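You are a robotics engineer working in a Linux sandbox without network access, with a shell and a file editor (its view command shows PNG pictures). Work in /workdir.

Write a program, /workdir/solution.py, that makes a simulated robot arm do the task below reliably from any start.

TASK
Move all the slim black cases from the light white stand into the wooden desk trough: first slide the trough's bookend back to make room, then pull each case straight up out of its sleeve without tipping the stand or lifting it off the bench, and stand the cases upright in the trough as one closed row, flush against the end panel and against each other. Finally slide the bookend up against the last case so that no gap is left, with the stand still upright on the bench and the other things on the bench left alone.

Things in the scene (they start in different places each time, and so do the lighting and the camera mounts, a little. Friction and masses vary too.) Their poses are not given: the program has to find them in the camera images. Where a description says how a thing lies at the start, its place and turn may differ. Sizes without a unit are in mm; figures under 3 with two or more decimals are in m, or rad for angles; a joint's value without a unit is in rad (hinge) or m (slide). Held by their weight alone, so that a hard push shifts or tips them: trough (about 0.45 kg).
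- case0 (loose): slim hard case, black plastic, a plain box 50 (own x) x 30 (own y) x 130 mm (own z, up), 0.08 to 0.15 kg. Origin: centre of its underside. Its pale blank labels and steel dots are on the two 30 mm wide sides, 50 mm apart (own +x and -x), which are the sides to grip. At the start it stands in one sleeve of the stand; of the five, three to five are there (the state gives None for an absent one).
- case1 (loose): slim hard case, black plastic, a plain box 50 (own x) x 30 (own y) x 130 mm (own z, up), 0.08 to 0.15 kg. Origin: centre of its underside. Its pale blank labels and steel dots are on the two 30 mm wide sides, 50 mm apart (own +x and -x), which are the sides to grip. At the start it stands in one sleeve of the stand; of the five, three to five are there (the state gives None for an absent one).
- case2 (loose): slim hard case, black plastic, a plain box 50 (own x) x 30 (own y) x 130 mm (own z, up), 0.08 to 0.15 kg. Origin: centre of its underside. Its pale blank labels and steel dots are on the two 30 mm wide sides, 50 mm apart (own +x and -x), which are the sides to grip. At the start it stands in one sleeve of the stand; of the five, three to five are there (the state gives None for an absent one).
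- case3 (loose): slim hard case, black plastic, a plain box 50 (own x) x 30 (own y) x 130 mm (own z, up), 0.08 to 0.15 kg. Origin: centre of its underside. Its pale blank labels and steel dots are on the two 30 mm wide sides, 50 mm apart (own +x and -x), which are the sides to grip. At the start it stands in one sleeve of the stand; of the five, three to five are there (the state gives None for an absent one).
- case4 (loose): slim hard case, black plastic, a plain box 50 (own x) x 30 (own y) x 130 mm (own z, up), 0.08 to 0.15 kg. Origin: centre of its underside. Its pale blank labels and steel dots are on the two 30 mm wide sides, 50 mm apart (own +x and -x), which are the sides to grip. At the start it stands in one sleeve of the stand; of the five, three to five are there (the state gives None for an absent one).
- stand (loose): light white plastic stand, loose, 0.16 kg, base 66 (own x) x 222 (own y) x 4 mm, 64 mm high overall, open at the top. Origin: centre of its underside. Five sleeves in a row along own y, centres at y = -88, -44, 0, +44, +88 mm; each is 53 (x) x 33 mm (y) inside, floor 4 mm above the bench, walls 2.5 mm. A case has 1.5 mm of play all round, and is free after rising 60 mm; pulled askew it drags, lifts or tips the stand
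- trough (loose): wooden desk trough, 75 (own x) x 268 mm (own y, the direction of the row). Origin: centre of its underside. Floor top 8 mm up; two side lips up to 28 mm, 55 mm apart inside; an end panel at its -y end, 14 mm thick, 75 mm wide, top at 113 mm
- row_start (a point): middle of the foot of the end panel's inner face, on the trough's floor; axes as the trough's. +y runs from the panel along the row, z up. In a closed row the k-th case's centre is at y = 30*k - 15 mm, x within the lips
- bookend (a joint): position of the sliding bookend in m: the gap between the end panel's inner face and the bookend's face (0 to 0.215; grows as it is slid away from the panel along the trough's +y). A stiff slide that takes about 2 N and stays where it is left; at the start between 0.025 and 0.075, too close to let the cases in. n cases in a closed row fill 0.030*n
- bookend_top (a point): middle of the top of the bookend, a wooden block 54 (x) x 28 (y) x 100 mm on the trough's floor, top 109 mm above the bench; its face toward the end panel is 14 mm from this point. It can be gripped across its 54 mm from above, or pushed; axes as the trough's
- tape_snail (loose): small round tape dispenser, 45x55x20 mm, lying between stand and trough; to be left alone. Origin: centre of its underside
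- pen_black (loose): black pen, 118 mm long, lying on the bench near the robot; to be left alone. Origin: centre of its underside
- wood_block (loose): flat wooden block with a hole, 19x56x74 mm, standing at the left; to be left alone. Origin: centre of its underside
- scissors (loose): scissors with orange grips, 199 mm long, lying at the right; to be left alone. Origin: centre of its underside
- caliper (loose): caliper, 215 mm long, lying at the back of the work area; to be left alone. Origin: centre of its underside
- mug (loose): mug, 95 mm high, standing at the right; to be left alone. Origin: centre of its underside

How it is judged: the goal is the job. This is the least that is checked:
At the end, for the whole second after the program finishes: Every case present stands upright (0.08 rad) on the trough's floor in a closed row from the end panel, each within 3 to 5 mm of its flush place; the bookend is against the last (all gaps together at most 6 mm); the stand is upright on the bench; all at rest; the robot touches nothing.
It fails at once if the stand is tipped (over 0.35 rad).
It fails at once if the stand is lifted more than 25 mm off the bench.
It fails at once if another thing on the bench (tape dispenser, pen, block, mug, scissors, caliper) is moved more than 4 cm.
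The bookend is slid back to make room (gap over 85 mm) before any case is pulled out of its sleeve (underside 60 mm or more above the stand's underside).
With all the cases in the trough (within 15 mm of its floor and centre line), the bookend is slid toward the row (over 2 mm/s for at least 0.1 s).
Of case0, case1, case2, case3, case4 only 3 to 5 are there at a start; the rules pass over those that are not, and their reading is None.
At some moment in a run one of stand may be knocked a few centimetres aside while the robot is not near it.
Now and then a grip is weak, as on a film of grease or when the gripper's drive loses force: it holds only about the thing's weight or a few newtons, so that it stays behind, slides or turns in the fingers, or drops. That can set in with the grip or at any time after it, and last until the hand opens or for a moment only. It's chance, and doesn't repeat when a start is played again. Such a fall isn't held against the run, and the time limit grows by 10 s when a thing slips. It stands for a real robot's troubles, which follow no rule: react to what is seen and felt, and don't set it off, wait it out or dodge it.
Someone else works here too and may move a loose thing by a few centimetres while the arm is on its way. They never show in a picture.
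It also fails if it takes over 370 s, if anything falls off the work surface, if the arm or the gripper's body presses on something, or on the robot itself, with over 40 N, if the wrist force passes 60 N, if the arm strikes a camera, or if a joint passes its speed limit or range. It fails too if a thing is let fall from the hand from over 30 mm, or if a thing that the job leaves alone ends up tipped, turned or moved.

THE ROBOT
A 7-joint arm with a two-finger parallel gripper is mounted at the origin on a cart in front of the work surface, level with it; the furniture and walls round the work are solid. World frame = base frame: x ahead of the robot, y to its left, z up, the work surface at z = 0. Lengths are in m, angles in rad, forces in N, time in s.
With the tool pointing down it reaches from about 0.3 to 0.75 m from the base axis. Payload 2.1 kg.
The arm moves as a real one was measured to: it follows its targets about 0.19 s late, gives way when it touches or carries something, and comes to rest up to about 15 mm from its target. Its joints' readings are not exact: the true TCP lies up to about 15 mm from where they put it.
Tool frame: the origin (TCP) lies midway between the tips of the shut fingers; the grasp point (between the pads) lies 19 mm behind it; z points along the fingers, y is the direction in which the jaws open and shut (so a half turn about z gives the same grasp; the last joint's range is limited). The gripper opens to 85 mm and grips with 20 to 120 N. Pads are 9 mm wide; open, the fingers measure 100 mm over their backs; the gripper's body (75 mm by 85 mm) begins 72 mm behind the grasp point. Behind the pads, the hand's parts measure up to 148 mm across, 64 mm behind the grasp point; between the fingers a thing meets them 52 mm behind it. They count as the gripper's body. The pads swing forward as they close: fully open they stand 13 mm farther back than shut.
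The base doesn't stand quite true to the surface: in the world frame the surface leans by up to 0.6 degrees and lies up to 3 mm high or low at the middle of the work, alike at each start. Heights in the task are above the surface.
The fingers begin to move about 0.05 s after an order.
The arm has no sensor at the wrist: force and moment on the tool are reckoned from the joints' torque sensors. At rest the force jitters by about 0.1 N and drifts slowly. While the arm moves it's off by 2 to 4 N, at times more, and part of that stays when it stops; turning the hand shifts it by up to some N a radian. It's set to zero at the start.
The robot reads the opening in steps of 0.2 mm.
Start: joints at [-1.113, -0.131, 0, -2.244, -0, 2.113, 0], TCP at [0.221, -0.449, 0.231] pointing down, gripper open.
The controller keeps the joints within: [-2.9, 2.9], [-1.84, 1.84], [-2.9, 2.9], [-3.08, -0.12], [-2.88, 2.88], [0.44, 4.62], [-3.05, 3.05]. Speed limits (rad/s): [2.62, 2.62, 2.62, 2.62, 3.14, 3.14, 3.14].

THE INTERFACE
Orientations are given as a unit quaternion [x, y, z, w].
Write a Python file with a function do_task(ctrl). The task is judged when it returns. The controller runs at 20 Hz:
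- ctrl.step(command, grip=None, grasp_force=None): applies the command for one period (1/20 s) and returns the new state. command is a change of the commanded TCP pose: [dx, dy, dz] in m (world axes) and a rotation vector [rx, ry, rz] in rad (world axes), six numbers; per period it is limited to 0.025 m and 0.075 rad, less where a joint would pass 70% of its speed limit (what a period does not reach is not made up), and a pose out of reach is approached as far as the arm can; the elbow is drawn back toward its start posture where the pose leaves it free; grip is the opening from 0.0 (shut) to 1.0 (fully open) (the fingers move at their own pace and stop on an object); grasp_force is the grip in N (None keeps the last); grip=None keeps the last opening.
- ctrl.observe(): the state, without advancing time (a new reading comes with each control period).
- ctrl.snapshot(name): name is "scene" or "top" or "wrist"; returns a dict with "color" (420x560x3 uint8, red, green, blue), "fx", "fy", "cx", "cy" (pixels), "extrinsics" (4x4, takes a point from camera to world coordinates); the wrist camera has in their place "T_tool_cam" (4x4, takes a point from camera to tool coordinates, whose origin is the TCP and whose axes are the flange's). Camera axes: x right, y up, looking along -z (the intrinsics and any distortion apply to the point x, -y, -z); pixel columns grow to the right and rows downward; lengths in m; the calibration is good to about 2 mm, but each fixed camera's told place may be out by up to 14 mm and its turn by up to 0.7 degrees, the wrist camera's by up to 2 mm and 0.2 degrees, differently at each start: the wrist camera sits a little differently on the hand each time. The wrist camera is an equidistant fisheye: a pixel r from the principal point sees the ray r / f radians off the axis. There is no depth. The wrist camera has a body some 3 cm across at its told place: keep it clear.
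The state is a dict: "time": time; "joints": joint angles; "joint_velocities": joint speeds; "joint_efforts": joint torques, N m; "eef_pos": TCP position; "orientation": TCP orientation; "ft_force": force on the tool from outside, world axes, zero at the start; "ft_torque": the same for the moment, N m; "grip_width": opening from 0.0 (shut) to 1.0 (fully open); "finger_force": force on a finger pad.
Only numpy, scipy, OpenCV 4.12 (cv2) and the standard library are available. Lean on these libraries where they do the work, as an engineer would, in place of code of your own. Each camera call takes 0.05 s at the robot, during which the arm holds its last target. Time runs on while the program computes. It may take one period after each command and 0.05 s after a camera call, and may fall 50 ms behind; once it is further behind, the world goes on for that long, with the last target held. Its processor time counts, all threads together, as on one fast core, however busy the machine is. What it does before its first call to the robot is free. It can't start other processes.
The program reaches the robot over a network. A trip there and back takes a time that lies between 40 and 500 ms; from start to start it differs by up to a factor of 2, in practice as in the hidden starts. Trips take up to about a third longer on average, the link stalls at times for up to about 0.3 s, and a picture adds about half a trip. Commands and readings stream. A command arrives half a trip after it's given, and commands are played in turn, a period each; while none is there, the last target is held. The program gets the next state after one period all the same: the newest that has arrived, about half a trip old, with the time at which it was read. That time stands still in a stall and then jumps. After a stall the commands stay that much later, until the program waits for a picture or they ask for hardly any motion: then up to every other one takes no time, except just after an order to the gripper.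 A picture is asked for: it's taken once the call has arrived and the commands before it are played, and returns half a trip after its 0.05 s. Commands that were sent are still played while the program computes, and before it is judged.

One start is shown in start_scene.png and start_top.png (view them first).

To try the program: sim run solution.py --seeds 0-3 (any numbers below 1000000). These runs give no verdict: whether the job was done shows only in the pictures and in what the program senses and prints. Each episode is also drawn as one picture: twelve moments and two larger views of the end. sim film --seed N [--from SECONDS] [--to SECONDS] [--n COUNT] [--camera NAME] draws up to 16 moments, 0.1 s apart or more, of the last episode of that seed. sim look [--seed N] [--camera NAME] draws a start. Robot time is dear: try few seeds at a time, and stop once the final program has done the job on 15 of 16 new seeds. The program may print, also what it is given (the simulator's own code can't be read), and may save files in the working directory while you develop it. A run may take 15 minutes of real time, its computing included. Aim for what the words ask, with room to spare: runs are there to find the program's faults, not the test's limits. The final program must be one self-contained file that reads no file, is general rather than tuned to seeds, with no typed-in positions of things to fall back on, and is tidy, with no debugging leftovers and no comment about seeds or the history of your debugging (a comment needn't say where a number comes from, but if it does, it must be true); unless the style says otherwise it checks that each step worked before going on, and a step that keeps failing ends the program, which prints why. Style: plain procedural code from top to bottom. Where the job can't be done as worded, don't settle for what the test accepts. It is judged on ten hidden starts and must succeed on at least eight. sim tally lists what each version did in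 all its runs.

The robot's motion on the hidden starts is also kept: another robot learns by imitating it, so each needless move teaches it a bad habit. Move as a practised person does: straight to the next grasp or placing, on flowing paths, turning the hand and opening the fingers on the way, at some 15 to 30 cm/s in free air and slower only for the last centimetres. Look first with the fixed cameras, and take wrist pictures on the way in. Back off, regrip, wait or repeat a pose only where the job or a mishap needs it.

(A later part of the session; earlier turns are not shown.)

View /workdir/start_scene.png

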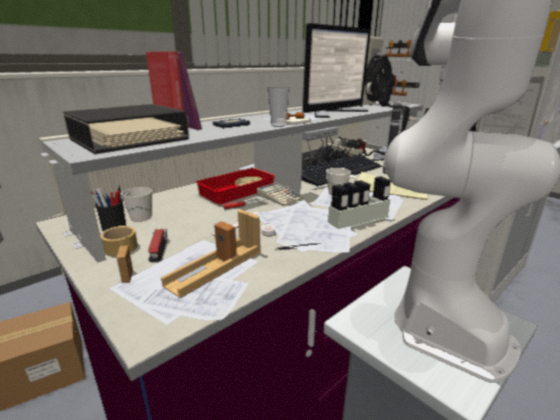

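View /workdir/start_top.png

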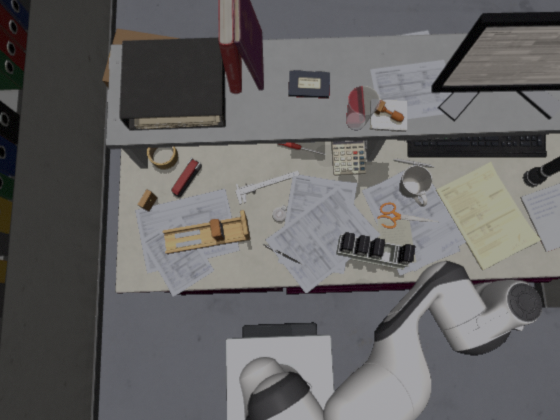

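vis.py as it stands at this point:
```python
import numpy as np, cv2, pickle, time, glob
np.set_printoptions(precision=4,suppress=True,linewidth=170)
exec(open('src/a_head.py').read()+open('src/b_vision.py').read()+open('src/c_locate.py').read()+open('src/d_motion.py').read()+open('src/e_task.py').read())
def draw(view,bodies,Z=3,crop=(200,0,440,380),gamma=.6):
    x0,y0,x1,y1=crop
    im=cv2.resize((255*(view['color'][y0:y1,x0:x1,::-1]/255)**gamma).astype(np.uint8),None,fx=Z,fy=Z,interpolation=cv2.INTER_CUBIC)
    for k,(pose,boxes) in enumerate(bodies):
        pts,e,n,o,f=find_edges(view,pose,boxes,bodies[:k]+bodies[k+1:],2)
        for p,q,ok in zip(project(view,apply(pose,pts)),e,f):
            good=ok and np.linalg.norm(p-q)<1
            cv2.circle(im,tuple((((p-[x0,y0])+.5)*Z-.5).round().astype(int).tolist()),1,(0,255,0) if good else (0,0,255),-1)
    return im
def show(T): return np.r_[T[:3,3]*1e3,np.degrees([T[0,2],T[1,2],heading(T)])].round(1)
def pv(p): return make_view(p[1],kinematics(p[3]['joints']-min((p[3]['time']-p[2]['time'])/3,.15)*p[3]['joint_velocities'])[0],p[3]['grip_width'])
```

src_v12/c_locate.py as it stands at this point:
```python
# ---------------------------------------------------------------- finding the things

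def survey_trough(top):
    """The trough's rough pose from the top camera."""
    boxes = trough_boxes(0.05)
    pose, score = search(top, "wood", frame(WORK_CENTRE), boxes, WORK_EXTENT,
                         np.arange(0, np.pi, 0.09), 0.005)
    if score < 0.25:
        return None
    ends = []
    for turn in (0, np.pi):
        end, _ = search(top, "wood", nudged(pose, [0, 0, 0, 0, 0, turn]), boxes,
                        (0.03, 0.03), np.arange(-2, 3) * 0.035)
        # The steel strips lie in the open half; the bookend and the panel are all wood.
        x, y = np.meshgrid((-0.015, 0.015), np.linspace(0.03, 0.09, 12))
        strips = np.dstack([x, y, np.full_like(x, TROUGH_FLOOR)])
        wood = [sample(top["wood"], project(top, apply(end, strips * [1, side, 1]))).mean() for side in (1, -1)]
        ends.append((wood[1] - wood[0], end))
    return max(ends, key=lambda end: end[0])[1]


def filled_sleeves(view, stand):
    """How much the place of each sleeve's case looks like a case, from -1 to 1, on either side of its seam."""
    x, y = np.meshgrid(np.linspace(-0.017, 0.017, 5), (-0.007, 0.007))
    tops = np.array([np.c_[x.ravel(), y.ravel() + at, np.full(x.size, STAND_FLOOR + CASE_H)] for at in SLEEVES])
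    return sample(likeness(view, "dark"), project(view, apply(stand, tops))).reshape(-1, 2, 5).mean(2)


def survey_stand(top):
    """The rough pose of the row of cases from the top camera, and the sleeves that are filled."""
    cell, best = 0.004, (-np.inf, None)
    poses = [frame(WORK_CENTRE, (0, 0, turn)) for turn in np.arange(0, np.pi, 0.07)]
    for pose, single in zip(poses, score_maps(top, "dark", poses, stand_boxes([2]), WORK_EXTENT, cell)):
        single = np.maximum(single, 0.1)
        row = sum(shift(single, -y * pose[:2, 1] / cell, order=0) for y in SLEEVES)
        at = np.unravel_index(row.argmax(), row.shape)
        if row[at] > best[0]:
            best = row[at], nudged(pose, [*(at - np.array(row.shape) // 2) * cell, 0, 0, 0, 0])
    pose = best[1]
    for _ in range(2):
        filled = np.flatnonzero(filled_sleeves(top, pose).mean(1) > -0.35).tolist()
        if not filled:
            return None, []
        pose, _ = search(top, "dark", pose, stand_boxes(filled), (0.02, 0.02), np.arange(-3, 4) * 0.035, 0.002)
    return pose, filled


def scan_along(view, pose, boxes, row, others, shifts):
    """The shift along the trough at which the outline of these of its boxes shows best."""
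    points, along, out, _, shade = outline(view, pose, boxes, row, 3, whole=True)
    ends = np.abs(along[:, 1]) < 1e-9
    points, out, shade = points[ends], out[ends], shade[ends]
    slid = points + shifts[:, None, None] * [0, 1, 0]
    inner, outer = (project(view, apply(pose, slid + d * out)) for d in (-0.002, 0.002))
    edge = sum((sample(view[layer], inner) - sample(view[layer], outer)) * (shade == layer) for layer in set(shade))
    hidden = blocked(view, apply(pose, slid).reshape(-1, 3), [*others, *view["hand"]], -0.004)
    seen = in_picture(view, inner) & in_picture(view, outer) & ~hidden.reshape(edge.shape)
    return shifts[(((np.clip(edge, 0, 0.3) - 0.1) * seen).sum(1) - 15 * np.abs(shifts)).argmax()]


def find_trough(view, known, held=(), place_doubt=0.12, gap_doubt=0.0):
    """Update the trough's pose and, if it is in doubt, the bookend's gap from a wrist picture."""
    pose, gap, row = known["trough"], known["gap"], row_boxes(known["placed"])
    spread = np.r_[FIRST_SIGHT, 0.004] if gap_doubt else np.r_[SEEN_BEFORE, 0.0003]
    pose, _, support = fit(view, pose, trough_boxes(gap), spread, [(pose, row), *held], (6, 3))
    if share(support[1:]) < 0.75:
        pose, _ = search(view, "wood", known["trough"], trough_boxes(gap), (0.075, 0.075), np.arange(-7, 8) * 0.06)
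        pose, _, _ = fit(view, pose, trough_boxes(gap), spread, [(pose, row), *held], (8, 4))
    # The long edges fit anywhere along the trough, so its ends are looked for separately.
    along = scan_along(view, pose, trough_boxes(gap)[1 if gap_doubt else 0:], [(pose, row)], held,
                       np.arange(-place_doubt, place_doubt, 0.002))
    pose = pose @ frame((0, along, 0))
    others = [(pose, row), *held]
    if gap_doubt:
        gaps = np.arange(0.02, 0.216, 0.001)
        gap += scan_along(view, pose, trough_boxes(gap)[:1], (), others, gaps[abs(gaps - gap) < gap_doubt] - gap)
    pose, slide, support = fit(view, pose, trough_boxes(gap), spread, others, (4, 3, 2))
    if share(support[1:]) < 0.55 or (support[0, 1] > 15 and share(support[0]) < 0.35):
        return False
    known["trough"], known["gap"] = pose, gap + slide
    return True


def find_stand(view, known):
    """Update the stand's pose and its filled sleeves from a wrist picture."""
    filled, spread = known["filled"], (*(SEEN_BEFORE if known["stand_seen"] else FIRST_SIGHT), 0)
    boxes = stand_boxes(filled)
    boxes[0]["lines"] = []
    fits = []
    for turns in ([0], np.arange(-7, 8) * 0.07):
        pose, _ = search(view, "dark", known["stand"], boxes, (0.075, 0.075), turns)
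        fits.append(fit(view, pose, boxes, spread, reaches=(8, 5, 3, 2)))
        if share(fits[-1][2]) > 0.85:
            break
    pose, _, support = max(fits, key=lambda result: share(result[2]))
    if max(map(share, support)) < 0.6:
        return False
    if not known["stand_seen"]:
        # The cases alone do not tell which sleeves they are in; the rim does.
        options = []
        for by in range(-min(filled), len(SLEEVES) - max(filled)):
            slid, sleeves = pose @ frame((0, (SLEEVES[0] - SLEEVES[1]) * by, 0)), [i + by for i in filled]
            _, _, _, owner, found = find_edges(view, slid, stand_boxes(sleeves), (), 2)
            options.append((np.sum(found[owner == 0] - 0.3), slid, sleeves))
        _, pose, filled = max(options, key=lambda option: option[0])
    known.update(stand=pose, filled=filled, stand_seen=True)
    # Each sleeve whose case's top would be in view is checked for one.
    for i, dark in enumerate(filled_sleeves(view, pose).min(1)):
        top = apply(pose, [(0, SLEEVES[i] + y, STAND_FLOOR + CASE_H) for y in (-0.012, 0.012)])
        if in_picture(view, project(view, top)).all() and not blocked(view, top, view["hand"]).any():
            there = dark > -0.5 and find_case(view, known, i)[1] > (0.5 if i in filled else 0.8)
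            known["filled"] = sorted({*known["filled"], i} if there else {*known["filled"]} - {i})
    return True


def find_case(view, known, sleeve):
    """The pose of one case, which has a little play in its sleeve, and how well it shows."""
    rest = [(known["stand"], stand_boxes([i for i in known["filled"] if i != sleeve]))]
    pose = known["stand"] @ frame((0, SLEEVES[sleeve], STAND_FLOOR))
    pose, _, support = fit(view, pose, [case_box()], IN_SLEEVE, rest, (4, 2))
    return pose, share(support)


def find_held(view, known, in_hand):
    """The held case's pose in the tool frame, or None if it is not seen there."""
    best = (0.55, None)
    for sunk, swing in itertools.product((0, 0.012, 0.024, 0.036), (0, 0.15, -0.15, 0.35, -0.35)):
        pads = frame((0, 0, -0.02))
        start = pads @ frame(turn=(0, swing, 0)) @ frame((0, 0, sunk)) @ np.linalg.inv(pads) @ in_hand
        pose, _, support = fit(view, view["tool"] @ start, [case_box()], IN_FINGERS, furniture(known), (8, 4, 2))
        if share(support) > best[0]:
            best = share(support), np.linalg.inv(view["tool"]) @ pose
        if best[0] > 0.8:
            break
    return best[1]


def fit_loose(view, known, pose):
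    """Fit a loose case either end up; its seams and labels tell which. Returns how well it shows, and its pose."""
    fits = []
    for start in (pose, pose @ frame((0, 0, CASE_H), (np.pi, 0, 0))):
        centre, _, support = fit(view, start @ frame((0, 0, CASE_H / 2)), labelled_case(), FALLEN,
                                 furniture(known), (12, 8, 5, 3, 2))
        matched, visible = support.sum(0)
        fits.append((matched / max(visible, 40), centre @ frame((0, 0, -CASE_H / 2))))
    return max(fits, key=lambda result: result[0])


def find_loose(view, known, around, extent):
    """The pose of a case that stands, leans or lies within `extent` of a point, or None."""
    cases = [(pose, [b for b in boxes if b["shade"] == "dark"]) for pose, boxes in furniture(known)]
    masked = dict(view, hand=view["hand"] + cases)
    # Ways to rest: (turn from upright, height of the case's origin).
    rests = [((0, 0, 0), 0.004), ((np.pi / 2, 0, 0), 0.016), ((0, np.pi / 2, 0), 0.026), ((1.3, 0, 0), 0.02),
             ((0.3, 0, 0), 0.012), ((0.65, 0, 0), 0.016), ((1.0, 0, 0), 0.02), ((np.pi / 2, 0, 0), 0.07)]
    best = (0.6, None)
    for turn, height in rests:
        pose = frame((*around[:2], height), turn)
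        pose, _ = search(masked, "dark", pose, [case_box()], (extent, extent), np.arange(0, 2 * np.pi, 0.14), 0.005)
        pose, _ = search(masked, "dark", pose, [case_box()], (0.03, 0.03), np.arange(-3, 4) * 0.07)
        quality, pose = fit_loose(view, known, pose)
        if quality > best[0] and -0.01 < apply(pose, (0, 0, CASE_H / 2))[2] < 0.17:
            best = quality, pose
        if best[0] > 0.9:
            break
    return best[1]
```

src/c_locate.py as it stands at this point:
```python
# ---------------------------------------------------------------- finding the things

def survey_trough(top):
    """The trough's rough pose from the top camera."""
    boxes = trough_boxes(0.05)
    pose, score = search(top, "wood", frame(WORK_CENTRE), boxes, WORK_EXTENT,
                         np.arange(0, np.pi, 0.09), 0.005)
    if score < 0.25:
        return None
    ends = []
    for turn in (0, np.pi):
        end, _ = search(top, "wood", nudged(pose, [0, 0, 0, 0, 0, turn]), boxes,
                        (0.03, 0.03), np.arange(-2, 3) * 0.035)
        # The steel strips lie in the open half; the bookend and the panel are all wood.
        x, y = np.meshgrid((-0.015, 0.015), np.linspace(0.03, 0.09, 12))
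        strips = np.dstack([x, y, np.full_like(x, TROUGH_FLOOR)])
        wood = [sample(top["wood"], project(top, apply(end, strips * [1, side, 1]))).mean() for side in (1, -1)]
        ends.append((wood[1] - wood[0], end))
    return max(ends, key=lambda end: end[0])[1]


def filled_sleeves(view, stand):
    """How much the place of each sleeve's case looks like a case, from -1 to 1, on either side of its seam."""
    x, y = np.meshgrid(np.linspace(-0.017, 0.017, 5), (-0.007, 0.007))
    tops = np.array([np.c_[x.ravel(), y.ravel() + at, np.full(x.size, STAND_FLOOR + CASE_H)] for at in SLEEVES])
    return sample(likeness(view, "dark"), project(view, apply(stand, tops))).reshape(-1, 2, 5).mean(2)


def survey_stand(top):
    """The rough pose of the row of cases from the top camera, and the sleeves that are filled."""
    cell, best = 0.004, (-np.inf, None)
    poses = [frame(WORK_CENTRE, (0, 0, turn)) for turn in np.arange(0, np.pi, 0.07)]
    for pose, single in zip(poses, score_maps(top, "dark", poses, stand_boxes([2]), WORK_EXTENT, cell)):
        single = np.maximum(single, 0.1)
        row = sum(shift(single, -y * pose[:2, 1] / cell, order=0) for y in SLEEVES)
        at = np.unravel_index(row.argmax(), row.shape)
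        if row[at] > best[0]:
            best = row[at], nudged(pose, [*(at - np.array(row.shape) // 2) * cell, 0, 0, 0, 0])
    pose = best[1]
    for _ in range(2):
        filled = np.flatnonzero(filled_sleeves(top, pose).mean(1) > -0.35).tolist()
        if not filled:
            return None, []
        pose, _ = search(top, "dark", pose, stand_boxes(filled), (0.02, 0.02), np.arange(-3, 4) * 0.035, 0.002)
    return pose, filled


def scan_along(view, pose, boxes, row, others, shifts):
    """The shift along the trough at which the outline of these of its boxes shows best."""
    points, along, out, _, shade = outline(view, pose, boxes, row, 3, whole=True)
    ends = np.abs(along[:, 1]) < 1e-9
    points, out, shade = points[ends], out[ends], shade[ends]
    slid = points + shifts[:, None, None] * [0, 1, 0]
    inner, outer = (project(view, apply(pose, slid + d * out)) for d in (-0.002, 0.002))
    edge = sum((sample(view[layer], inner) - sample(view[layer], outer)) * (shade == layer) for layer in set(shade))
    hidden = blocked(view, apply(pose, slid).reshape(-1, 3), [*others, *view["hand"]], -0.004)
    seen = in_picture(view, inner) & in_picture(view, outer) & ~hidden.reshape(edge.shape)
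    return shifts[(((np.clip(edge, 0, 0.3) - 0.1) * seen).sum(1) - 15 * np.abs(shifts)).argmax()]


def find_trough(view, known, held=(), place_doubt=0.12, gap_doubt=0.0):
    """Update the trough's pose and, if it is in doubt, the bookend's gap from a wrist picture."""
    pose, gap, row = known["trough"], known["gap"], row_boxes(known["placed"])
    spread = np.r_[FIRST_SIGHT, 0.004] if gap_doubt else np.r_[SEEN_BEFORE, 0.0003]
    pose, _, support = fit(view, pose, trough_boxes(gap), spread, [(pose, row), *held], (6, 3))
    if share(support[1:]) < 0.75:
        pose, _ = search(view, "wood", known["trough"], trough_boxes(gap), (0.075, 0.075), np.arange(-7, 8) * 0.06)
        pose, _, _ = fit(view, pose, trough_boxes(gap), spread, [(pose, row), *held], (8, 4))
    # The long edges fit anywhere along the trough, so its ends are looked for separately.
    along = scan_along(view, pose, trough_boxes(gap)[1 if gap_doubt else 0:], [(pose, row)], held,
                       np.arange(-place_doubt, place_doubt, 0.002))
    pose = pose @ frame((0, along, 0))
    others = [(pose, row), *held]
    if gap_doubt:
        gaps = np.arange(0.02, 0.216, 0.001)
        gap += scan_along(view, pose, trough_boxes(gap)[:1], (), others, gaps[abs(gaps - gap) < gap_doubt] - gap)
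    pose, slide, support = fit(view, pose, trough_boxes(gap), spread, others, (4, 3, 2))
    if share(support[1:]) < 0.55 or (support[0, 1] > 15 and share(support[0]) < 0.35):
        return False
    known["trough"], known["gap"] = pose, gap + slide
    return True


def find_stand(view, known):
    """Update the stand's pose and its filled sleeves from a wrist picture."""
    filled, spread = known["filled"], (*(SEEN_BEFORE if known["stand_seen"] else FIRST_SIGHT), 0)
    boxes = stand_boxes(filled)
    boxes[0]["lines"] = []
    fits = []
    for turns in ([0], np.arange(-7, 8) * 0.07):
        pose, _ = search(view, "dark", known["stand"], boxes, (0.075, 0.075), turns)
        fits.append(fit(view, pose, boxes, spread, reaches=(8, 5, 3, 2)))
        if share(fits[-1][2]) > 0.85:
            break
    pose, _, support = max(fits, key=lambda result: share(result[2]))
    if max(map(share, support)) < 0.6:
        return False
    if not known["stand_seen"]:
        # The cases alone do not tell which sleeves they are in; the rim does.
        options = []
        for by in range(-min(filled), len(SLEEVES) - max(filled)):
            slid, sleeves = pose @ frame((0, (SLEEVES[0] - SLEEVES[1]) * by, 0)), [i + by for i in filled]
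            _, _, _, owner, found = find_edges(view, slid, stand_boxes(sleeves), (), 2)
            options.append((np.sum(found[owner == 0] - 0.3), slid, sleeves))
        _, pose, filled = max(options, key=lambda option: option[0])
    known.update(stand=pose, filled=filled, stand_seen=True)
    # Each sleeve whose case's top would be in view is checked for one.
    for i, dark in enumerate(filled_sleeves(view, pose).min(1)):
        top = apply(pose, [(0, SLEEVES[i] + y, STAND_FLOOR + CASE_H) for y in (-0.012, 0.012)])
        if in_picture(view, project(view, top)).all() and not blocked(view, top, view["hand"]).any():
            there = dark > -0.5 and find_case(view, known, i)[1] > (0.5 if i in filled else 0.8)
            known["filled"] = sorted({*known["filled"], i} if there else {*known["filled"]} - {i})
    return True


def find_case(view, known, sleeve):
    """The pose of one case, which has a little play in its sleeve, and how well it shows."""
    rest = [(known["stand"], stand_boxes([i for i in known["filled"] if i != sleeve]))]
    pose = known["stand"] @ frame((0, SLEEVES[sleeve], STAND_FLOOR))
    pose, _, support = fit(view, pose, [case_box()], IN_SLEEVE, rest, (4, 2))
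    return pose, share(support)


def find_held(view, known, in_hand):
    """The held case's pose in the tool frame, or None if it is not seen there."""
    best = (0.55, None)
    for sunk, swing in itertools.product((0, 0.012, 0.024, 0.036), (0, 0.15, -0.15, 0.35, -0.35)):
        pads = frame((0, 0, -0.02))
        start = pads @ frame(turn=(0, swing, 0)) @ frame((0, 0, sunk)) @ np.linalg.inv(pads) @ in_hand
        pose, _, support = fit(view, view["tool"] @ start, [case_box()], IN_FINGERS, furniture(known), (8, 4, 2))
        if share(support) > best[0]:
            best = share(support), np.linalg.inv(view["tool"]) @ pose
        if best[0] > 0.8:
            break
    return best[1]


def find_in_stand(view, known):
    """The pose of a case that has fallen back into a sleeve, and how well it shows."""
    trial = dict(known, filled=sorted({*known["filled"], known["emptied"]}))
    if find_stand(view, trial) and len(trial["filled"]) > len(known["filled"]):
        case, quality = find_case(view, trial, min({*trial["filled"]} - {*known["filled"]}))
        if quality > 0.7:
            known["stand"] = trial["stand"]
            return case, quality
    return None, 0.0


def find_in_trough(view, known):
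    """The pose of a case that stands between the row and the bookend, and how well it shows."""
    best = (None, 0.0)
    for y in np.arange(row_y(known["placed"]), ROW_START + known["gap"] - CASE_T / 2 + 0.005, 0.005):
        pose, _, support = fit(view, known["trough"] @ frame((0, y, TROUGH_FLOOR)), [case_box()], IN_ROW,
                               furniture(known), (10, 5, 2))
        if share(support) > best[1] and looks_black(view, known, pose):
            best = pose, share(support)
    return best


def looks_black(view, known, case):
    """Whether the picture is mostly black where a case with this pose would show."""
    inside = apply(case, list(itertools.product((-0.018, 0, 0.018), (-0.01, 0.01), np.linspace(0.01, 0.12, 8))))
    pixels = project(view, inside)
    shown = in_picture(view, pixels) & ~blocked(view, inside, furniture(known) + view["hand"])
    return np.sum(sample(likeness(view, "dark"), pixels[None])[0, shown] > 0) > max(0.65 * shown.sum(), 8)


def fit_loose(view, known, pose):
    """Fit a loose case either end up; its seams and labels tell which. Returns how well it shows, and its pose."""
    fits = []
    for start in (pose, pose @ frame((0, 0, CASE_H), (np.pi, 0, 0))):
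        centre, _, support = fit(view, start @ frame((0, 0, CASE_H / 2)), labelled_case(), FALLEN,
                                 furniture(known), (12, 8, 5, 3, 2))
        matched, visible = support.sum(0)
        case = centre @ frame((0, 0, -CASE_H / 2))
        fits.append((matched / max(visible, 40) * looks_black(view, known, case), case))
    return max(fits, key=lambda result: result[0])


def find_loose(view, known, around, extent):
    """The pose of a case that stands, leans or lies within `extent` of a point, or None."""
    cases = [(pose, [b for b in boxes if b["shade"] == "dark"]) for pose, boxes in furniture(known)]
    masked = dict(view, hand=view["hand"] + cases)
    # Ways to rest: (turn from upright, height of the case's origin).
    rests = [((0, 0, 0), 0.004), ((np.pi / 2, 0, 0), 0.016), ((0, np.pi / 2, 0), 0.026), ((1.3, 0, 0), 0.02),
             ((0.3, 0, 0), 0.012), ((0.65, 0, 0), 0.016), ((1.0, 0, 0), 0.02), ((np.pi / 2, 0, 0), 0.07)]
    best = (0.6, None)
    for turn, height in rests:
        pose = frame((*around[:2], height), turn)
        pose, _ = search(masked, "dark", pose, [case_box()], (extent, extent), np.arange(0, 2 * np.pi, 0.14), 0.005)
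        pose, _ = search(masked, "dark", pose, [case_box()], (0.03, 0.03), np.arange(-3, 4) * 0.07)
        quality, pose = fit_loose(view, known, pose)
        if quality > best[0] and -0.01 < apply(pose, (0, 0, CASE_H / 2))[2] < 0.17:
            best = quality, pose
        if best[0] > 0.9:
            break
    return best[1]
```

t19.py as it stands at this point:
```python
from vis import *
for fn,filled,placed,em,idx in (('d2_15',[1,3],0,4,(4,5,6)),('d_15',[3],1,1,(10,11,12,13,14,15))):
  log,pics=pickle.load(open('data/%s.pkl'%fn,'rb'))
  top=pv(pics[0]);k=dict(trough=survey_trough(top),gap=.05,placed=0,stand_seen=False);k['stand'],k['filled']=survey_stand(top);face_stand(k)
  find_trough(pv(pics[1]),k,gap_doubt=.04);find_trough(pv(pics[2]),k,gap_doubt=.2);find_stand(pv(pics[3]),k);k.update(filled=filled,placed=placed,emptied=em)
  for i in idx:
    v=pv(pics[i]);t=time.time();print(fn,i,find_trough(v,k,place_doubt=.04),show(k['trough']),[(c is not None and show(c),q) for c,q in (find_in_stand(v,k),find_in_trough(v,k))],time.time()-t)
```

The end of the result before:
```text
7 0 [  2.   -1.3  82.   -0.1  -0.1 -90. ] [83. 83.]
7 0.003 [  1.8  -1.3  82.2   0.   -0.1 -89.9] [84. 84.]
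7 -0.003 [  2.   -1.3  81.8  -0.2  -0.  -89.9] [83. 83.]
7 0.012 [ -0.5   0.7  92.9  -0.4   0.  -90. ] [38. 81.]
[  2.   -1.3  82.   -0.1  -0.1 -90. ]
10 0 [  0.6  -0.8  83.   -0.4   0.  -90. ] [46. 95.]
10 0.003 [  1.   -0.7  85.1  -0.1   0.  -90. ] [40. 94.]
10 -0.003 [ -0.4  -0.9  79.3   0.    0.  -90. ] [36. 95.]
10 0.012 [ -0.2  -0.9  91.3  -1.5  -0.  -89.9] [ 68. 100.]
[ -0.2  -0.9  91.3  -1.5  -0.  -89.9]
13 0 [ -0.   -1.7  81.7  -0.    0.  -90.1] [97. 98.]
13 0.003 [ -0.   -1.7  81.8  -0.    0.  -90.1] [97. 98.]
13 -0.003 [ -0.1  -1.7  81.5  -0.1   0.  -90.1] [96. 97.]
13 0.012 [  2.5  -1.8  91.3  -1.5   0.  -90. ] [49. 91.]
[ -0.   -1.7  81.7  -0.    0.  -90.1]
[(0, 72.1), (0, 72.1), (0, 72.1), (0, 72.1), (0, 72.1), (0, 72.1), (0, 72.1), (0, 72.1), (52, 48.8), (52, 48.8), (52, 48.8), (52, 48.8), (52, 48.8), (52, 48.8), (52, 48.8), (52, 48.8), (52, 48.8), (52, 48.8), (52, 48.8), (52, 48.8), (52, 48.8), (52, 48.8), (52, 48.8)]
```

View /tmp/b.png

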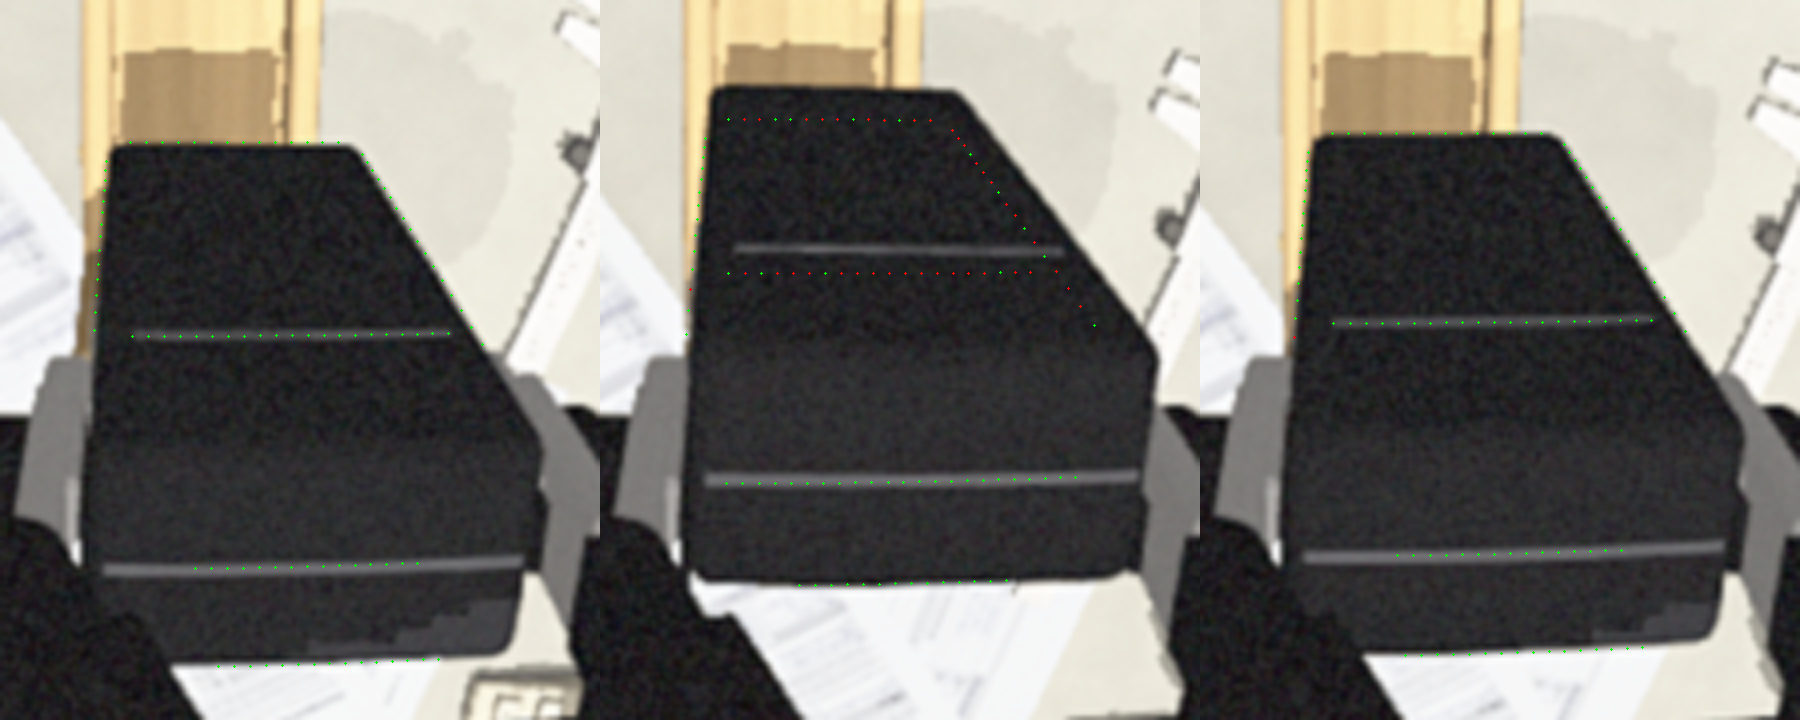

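```bash
cd /workdir && python - <<'E'
p='src/c_locate.py';s=open(p).read()
a=s.index('def find_held');b=s.index('def find_in_stand')
s=s[:a]+'''def find_held(view, known, in_hand):
    """The held case's pose in the tool frame, or None if it is not seen there."""
    best, pads = (0.6, None), frame((0, 0, -0.02))
    # It may have been gripped off centre, and may have sunk or swung in the fingers.
    for aside, sunk, swing in sorted(itertools.product(range(-2, 3), range(4), range(-2, 3)), key=np.linalg.norm):
        slip = frame(turn=(0, 0.17 * swing, 0)) @ frame((0.007 * aside, 0, 0.012 * sunk))
        start = view["tool"] @ pads @ slip @ np.linalg.inv(pads) @ in_hand
        pose, _, support = fit(view, start, [case_box()], IN_FINGERS, furniture(known), (8, 4, 2))
        if share(support) > best[0]:
            best = share(support), np.linalg.inv(view["tool"]) @ pose
        if best[0] > 0.88:
            break
    return best[1]


'''+s[b:]
open(p,'w').write(s)
E
cat > t22.py <<'E'
from vis import *
import builtins
ih=np.linalg.inv(frame((0,0,.082))@HAND)
k=dict(trough=frame((2,0,0)),gap=.137,placed=0,stand=frame((2,1,0)),filled=[])
f0=fit;N=[0,0]
def fit(*a,**kw):
    r=f0(*a,**kw);N[0]+=1;N[1]=max(N[1],share(r[2]));return r
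import vis;vis.fit=fit
for fn in ('run_101','d_8','run_8','run_13','run_14','run_11','run_10','run_7'):
    log,pics=pickle.load(open('data/%s.pkl'%fn,'rb'))
    for i,p in enumerate(pics):
        if p[3]['finger_force']>5 and p[3]['eef_pos'][2]>.2:
            N[:]=0,0;t=time.time();r=find_held(pv(p),k,ih);print(fn,i,r is not None and show(r),N[0],round(N[1],2),round(time.time()-t,2))
E
OMP_NUM_THREADS=1 timeout 300 python t22.py
```

```text
run_101 4 [  2.3  -1.3  81.4  -0.3  -0.  -89.9] 1 1.0 0.02
run_101 7 [  2.   -1.3  81.9  -0.2  -0.  -89.9] 1 1.0 0.02
run_101 10 [ -9.5  -1.5  81.2  -0.1  -0.  -89.8] 2 0.99 0.03
run_101 13 [ -0.   -1.7  81.7  -0.    0.  -90.1] 1 0.99 0.02
d_8 5 [ -3.4  -0.6 120.9   0.4  -0.1 -89.8] 66 1.0 0.83
d_8 8 [ -2.8  -0.7  81.7   1.2   0.  -89.9] 1 0.99 0.02
run_8 11 [ -0.7  -0.6  81.4   0.5  -0.  -90. ] 1 1.0 0.02
run_8 14 [  0.6  -0.3  79.9   0.   -0.1 -90. ] 1 1.0 0.02
run_8 17 [ -0.9  -0.9  79.8  -0.    0.1 -90. ] 1 1.0 0.02
run_13 5 [ -0.5  -2.1  80.2  -0.1  -0.  -89.9] 1 1.0 0.02
run_13 8 [ -0.2  -2.3  81.5  -0.2  -0.  -89.9] 1 0.99 0.02
run_13 11 [ -0.3  -2.6  83.   -0.    0.  -90. ] 1 1.0 0.02
run_14 4 [  1.1  -1.8  80.8  -0.2  -0.  -90. ] 1 0.99 0.02
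run_14 7 [  0.2  -1.6  80.8   0.1  -0.1 -90. ] 1 0.98 0.02
run_14 10 [  1.1  -1.9  80.2  -0.2  -0.  -89.9] 1 0.99 0.02
run_14 13 [  0.6  -1.8  80.4  -0.   -0.  -89.9] 1 0.99 0.02
run_14 16 [  0.4  -1.8  79.7  -0.2  -0.  -90. ] 1 0.98 0.02
run_11 4 [ -1.4  -2.   82.   -0.1   0.  -90. ] 1 1.0 0.02
run_11 7 [  0.5  -1.9  80.6  -0.1  -0.  -90. ] 1 1.0 0.02
run_11 10 [ -0.9  -2.   80.1  -0.    0.  -90. ] 1 1.0 0.02
run_11 13 [ -1.1  -2.2  79.6  -0.    0.  -90. ] 1 1.0 0.02
run_10 4 [ -1.    0.   81.2   0.   -0.  -90. ] 1 1.0 0.02
run_10 7 [ -0.5   0.1  82.8   0.7  -0.1 -90. ] 1 0.96 0.02
run_10 10 [  0.1  -0.1  79.7   0.4   0.  -89.9] 1 1.0 0.02
run_7 4 [  2.   -1.   80.2  -0.    0.  -90. ] 1 0.93 0.02
run_7 8 [  1.4  -0.7  84.5  -0.2   0.  -90. ] 1 0.96 0.02
run_7 12 [  0.7  -1.   82.   -0.2   0.1 -90. ] 1 1.0 0.02
run_7 16 [  0.9  -0.8  82.5  -0.2   0.  -90.1] 1 1.0 0.02
```

```bash
cd /workdir && cat src/[a-e]_*.py > solution.py; cat > ends.py <<'E'
import cv2,glob,sys,os,numpy as np
ims=[]
for s in sys.argv[1:]:
    f=max(glob.glob('pics/film_*_%s.png'%s),key=os.path.getmtime);im=cv2.imread(f)
    w=cv2.resize(im[760:1040,220:420],None,fx=1.6,fy=1.6);t=im[675:1123,700:1150]
    p=np.hstack([w,t]);cv2.putText(p,s,(5,25),0,.9,(0,0,255),2);ims.append(p)
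cv2.imwrite('/tmp/e.png',np.vstack([np.hstack(ims[i:i+2]) for i in range(0,len(ims),2)]))
E
sim run solution.py --seeds 104-107 | grep -v drawn; python ends.py 104 105 106 107
```

View /tmp/e.png

```text
seed 104: ran (68.83 s, 1.39 s of it while the program computed)
  peaks (forces smoothed over 0.04 s; joint_speed as a share of its limit): {'wrist_N': 17.37, 'joint_speed': 0.37}; upsets: ['stand knocked at 29.8 s']
  printed:
    5 cases stand in a closed row; the bookend is at 149.7 mm.
seed 105: ran (58.22 s, 1.08 s of it while the program computed)
  peaks (forces smoothed over 0.04 s; joint_speed as a share of its limit): {'wrist_N': 17.4, 'joint_speed': 0.31}; upsets: ['trough was moved 29 mm at 2.3 s', 'stand knocked at 47.3 s']
  printed:
    4 cases stand in a closed row; the bookend is at 119.8 mm.
seed 106: ran (59.98 s, 1.02 s of it while the program computed)
  peaks (forces smoothed over 0.04 s; joint_speed as a share of its limit): {'wrist_N': 17.08, 'joint_speed': 0.34}; upsets: ['stand knocked at 52.4 s']
  printed:
    4 cases stand in a closed row; the bookend is at 119.8 mm.
seed 107: ran (58.43 s, 1.19 s of it while the program computed)
  peaks (forces smoothed over 0.04 s; joint_speed as a share of its limit): {'wrist_N': 15.69, 'joint_speed': 0.26}; upsets: ['stand knocked at 18.9 s']
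  printed:
    4 cases stand in a closed row; the bookend is at 119.6 mm.
4 run
```

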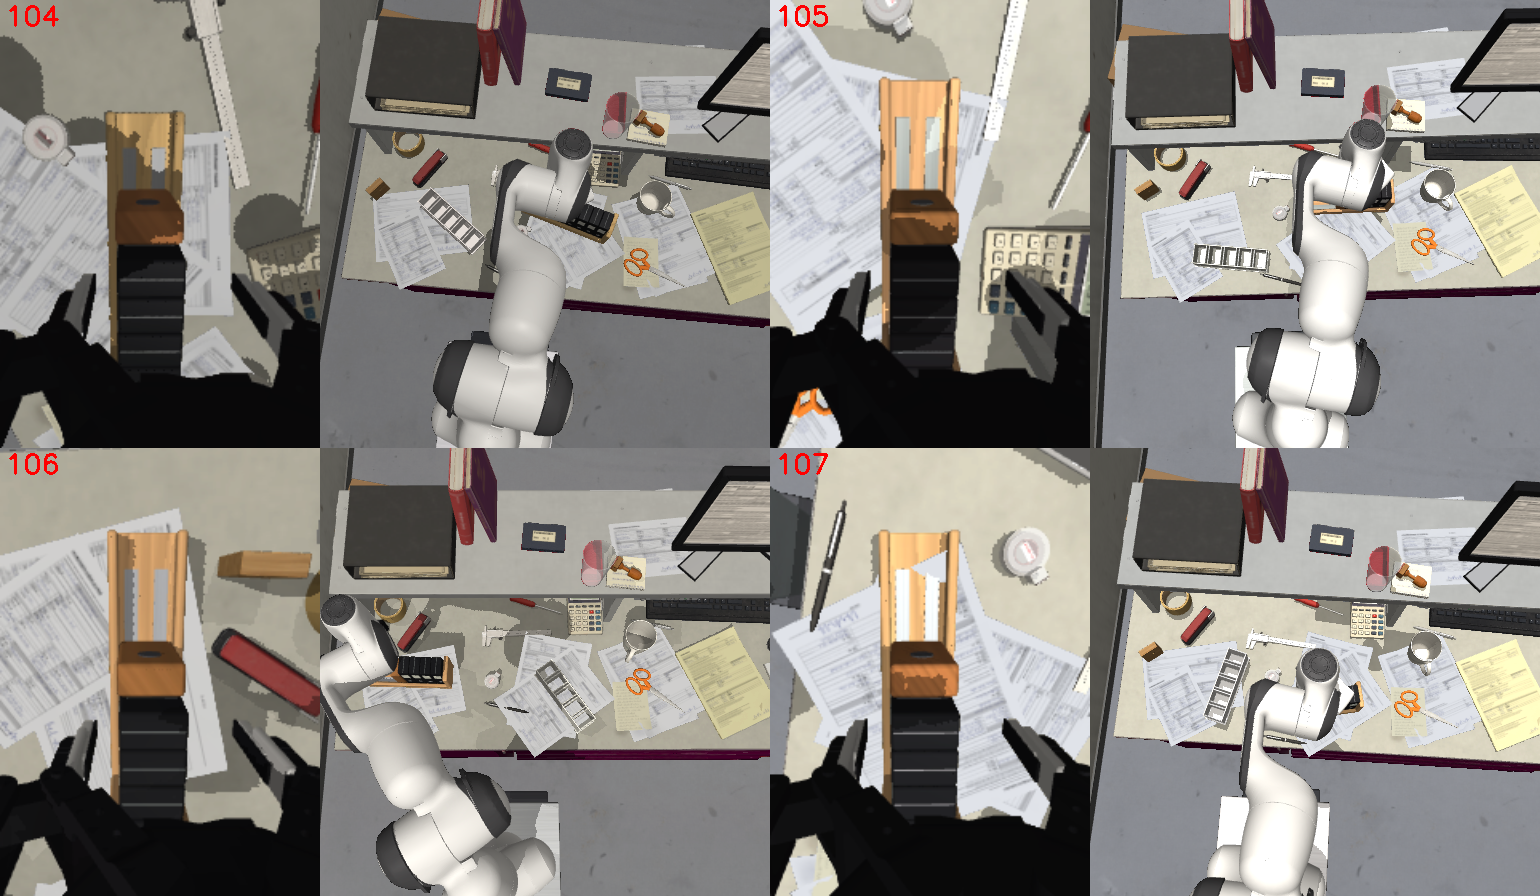

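```bash
cd /workdir && sim run solution.py --seeds 108-111 | grep -v drawn; python ends.py 108 109 110 111
```

View /tmp/e.png

```text
seed 108: ran (70.22 s, 1.08 s of it while the program computed)
  peaks (forces smoothed over 0.04 s; joint_speed as a share of its limit): {'wrist_N': 16.84, 'joint_speed': 0.35}; upsets: ['trough was moved 27 mm at 1.9 s', 'stand knocked at 35.6 s']
  printed:
    5 cases stand in a closed row; the bookend is at 149.7 mm.
seed 109: ran (47.46 s, 0.89 s of it while the program computed)
  peaks (forces smoothed over 0.04 s; joint_speed as a share of its limit): {'wrist_N': 16.59, 'joint_speed': 0.34}
  printed:
    3 cases stand in a closed row; the bookend is at 90.0 mm.
seed 110: ran (72.51 s, 1.06 s of it while the program computed)
  peaks (forces smoothed over 0.04 s; joint_speed as a share of its limit): {'wrist_N': 16.79, 'joint_speed': 0.33}; upsets: ['stand knocked at 40.9 s']
  printed:
    The grip has gone weak; setting the case back and gripping it again.
    5 cases stand in a closed row; the bookend is at 150.0 mm.
seed 111: ran (75.42 s, 1.03 s of it while the program computed)
  peaks (forces smoothed over 0.04 s; joint_speed as a share of its limit): {'wrist_N': 16.56, 'joint_speed': 0.31}; upsets: ['stand knocked at 25.9 s']
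  printed:
    5 cases stand in a closed row; the bookend is at 149.8 mm.
4 run
```

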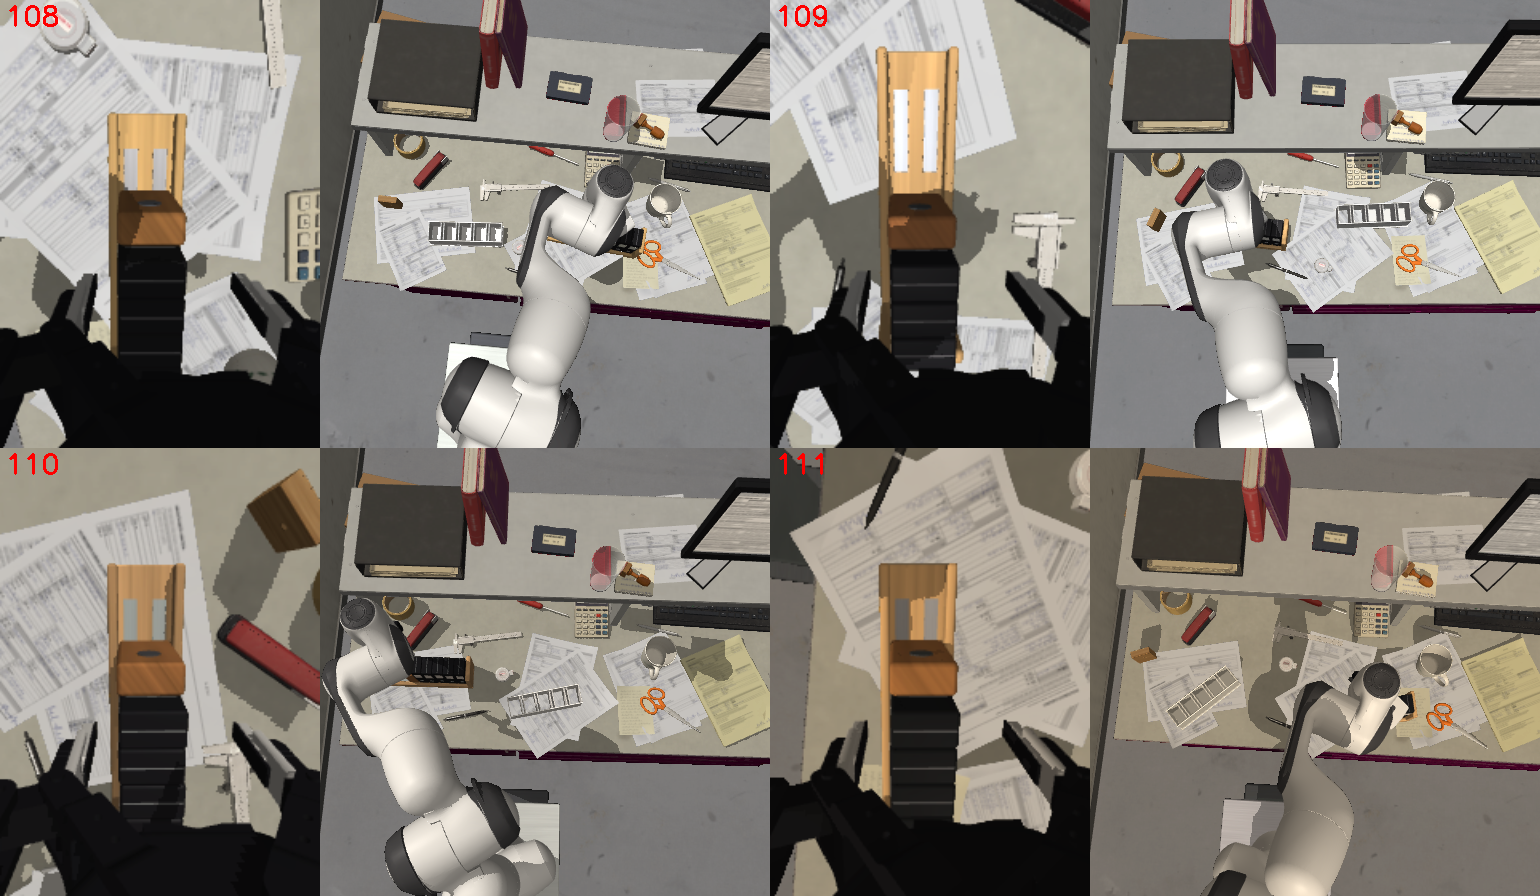

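```bash
cd /workdir && sim run solution.py --seeds 112-115 | grep -v drawn; python ends.py 112 113 114 115
```

View /tmp/e.png

```text
seed 112: ran (69.71 s, 1.37 s of it while the program computed)
  peaks (forces smoothed over 0.04 s; joint_speed as a share of its limit): {'wrist_N': 18.15, 'joint_speed': 0.42}; upsets: ['stand knocked at 33.0 s']
  printed:
    5 cases stand in a closed row; the bookend is at 149.9 mm.
seed 113: ran (80.63 s, 1.18 s of it while the program computed)
  peaks (forces smoothed over 0.04 s; joint_speed as a share of its limit): {'wrist_N': 16.4, 'joint_speed': 0.36}
  printed:
    The grip has gone weak; setting the case back and gripping it again.
    5 cases stand in a closed row; the bookend is at 149.9 mm.
seed 114: ran (48.53 s, 0.76 s of it while the program computed)
  peaks (forces smoothed over 0.04 s; joint_speed as a share of its limit): {'wrist_N': 15.86, 'joint_speed': 0.28}
  printed:
    The grip has gone weak; setting the case back and gripping it again.
    3 cases stand in a closed row; the bookend is at 90.1 mm.
seed 115: ran (51.55 s, 0.92 s of it while the program computed)
  peaks (forces smoothed over 0.04 s; joint_speed as a share of its limit): {'wrist_N': 16.38, 'joint_speed': 0.58}; upsets: ['stand knocked at 9.1 s']
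  printed:
    3 cases stand in a closed row; the bookend is at 89.9 mm.
4 run
```

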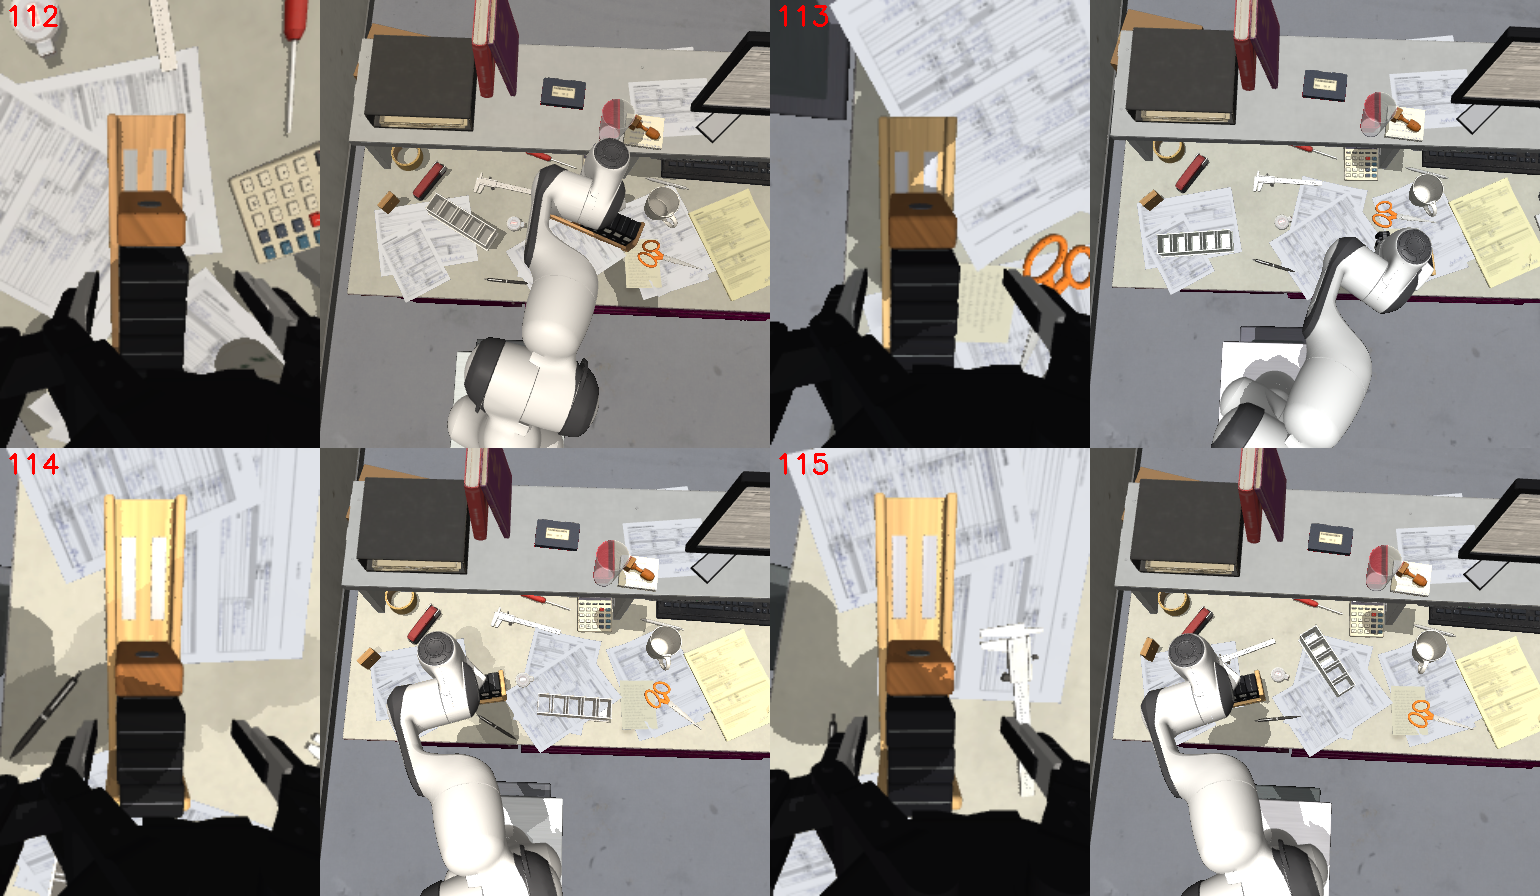

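```bash
cd /workdir && sim run solution.py --seeds 116-119 | grep -v drawn; python ends.py 116 117 118 119; sim tally | tail -9; grep -n -i "seed\|debug\|pickle\|open(" solution.py
```

View /tmp/e.png

```text
seed 116: ran (44.79 s, 0.92 s of it while the program computed)
  peaks (forces smoothed over 0.04 s; joint_speed as a share of its limit): {'wrist_N': 14.98, 'joint_speed': 0.34}
  printed:
    3 cases stand in a closed row; the bookend is at 90.0 mm.
seed 117: ran (60.59 s, 1.07 s of it while the program computed)
  peaks (forces smoothed over 0.04 s; joint_speed as a share of its limit): {'wrist_N': 17.9, 'joint_speed': 0.39}; upsets: ['trough was moved 29 mm at 1.6 s', 'stand knocked at 38.0 s']
  printed:
    The grip has gone weak; setting the case back and gripping it again.
    4 cases stand in a closed row; the bookend is at 119.7 mm.
seed 118: ran (49.85 s, 0.94 s of it while the program computed)
  peaks (forces smoothed over 0.04 s; joint_speed as a share of its limit): {'wrist_N': 16.61, 'joint_speed': 0.36}; upsets: ['trough was moved 15 mm at 3.1 s']
  printed:
    3 cases stand in a closed row; the bookend is at 89.8 mm.
seed 119: ran (47.84 s, 0.88 s of it while the program computed)
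  peaks (forces smoothed over 0.04 s; joint_speed as a share of its limit): {'wrist_N': 17.8, 'joint_speed': 0.37}; upsets: ['trough was moved 27 mm at 2.5 s', 'stand knocked at 31.1 s']
  printed:
    3 cases stand in a closed row; the bookend is at 90.2 mm.
4 run
version 10, dev.py: 1 runs, on seeds 8; peak wrist force 18 N, highest fall 43 mm, largest shift of a thing to be left alone 0 mm
version 11, dev.py: 1 runs, on seeds 8; peak wrist force 18 N, highest fall 107 mm, largest shift of a thing to be left alone 0 mm
version 12, dev.py: 6 runs, on seeds 10-15; peak wrist force 20 N, highest fall 0 mm, largest shift of a thing to be left alone 2 mm
version 13, dev.py: 2 runs, on seeds 12,15; peak wrist force 17 N, highest fall 38 mm, largest shift of a thing to be left alone 0 mm
version 14, dev.py: 1 runs, on seeds 15; peak wrist force 15 N, highest fall 973 mm, largest shift of a thing to be left alone 0 mm
version 15, dev.py: 1 runs, on seeds 15; peak wrist force 16 N, highest fall 38 mm, largest shift of a thing to be left alone 0 mm
version 16, solution.py: 4 runs, on seeds 100-103; peak wrist force 19 N, highest fall 2 mm, largest shift of a thing to be left alone 0 mm
version 17, dev.py: 1 runs, on seeds 101; peak wrist force 17 N, highest fall 1 mm, largest shift of a thing to be left alone 0 mm
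version 18, solution.py as it stands: 16 runs, on seeds 104-119; peak wrist force 18 N, highest fall 0 mm, largest shift of a thing to be left alone 1 mm
```

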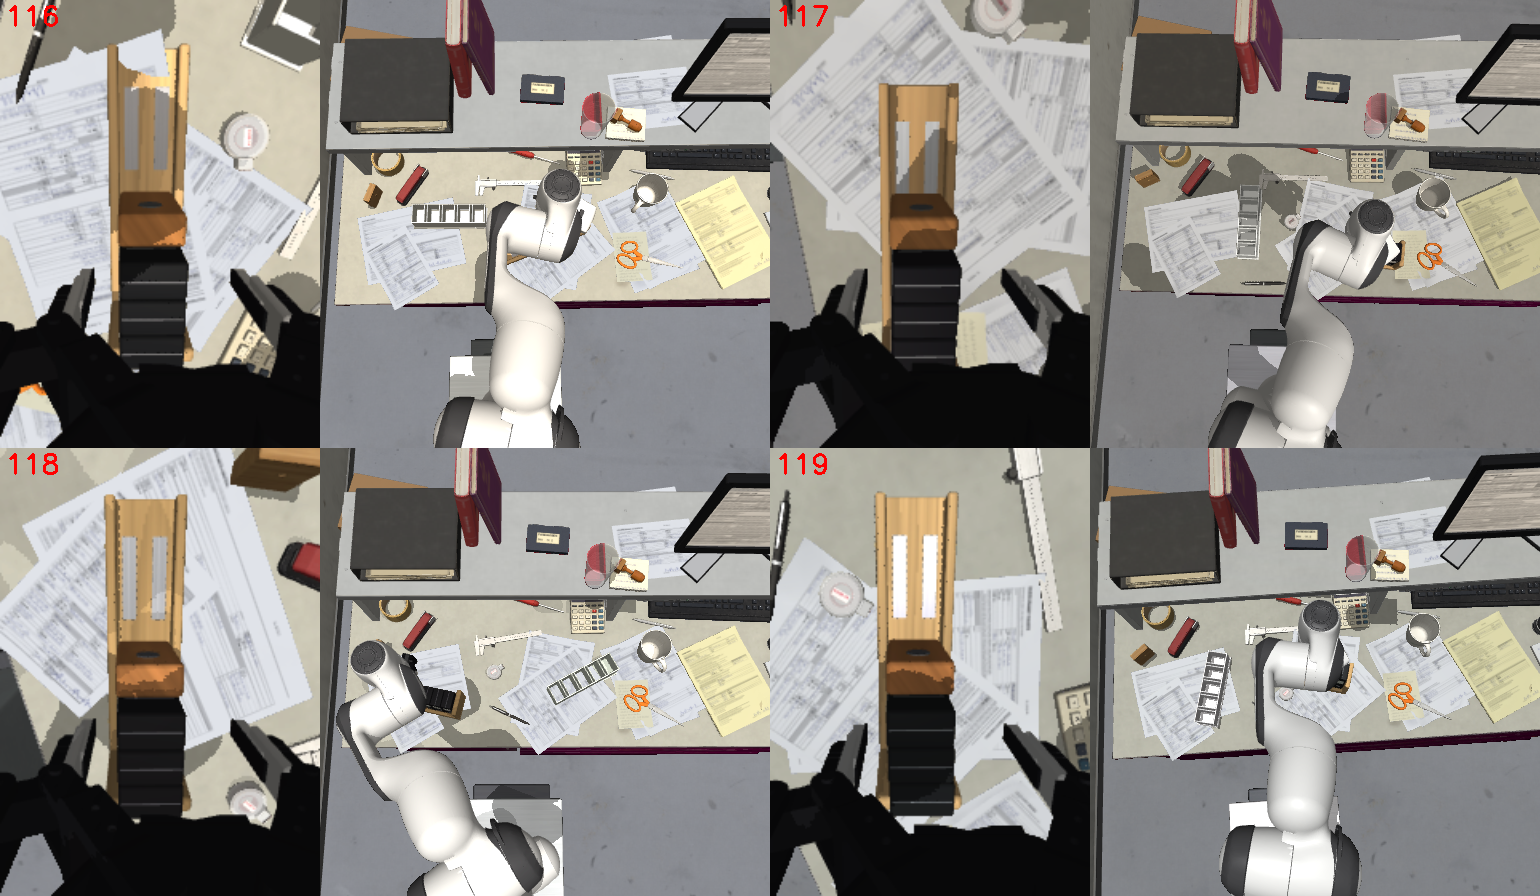

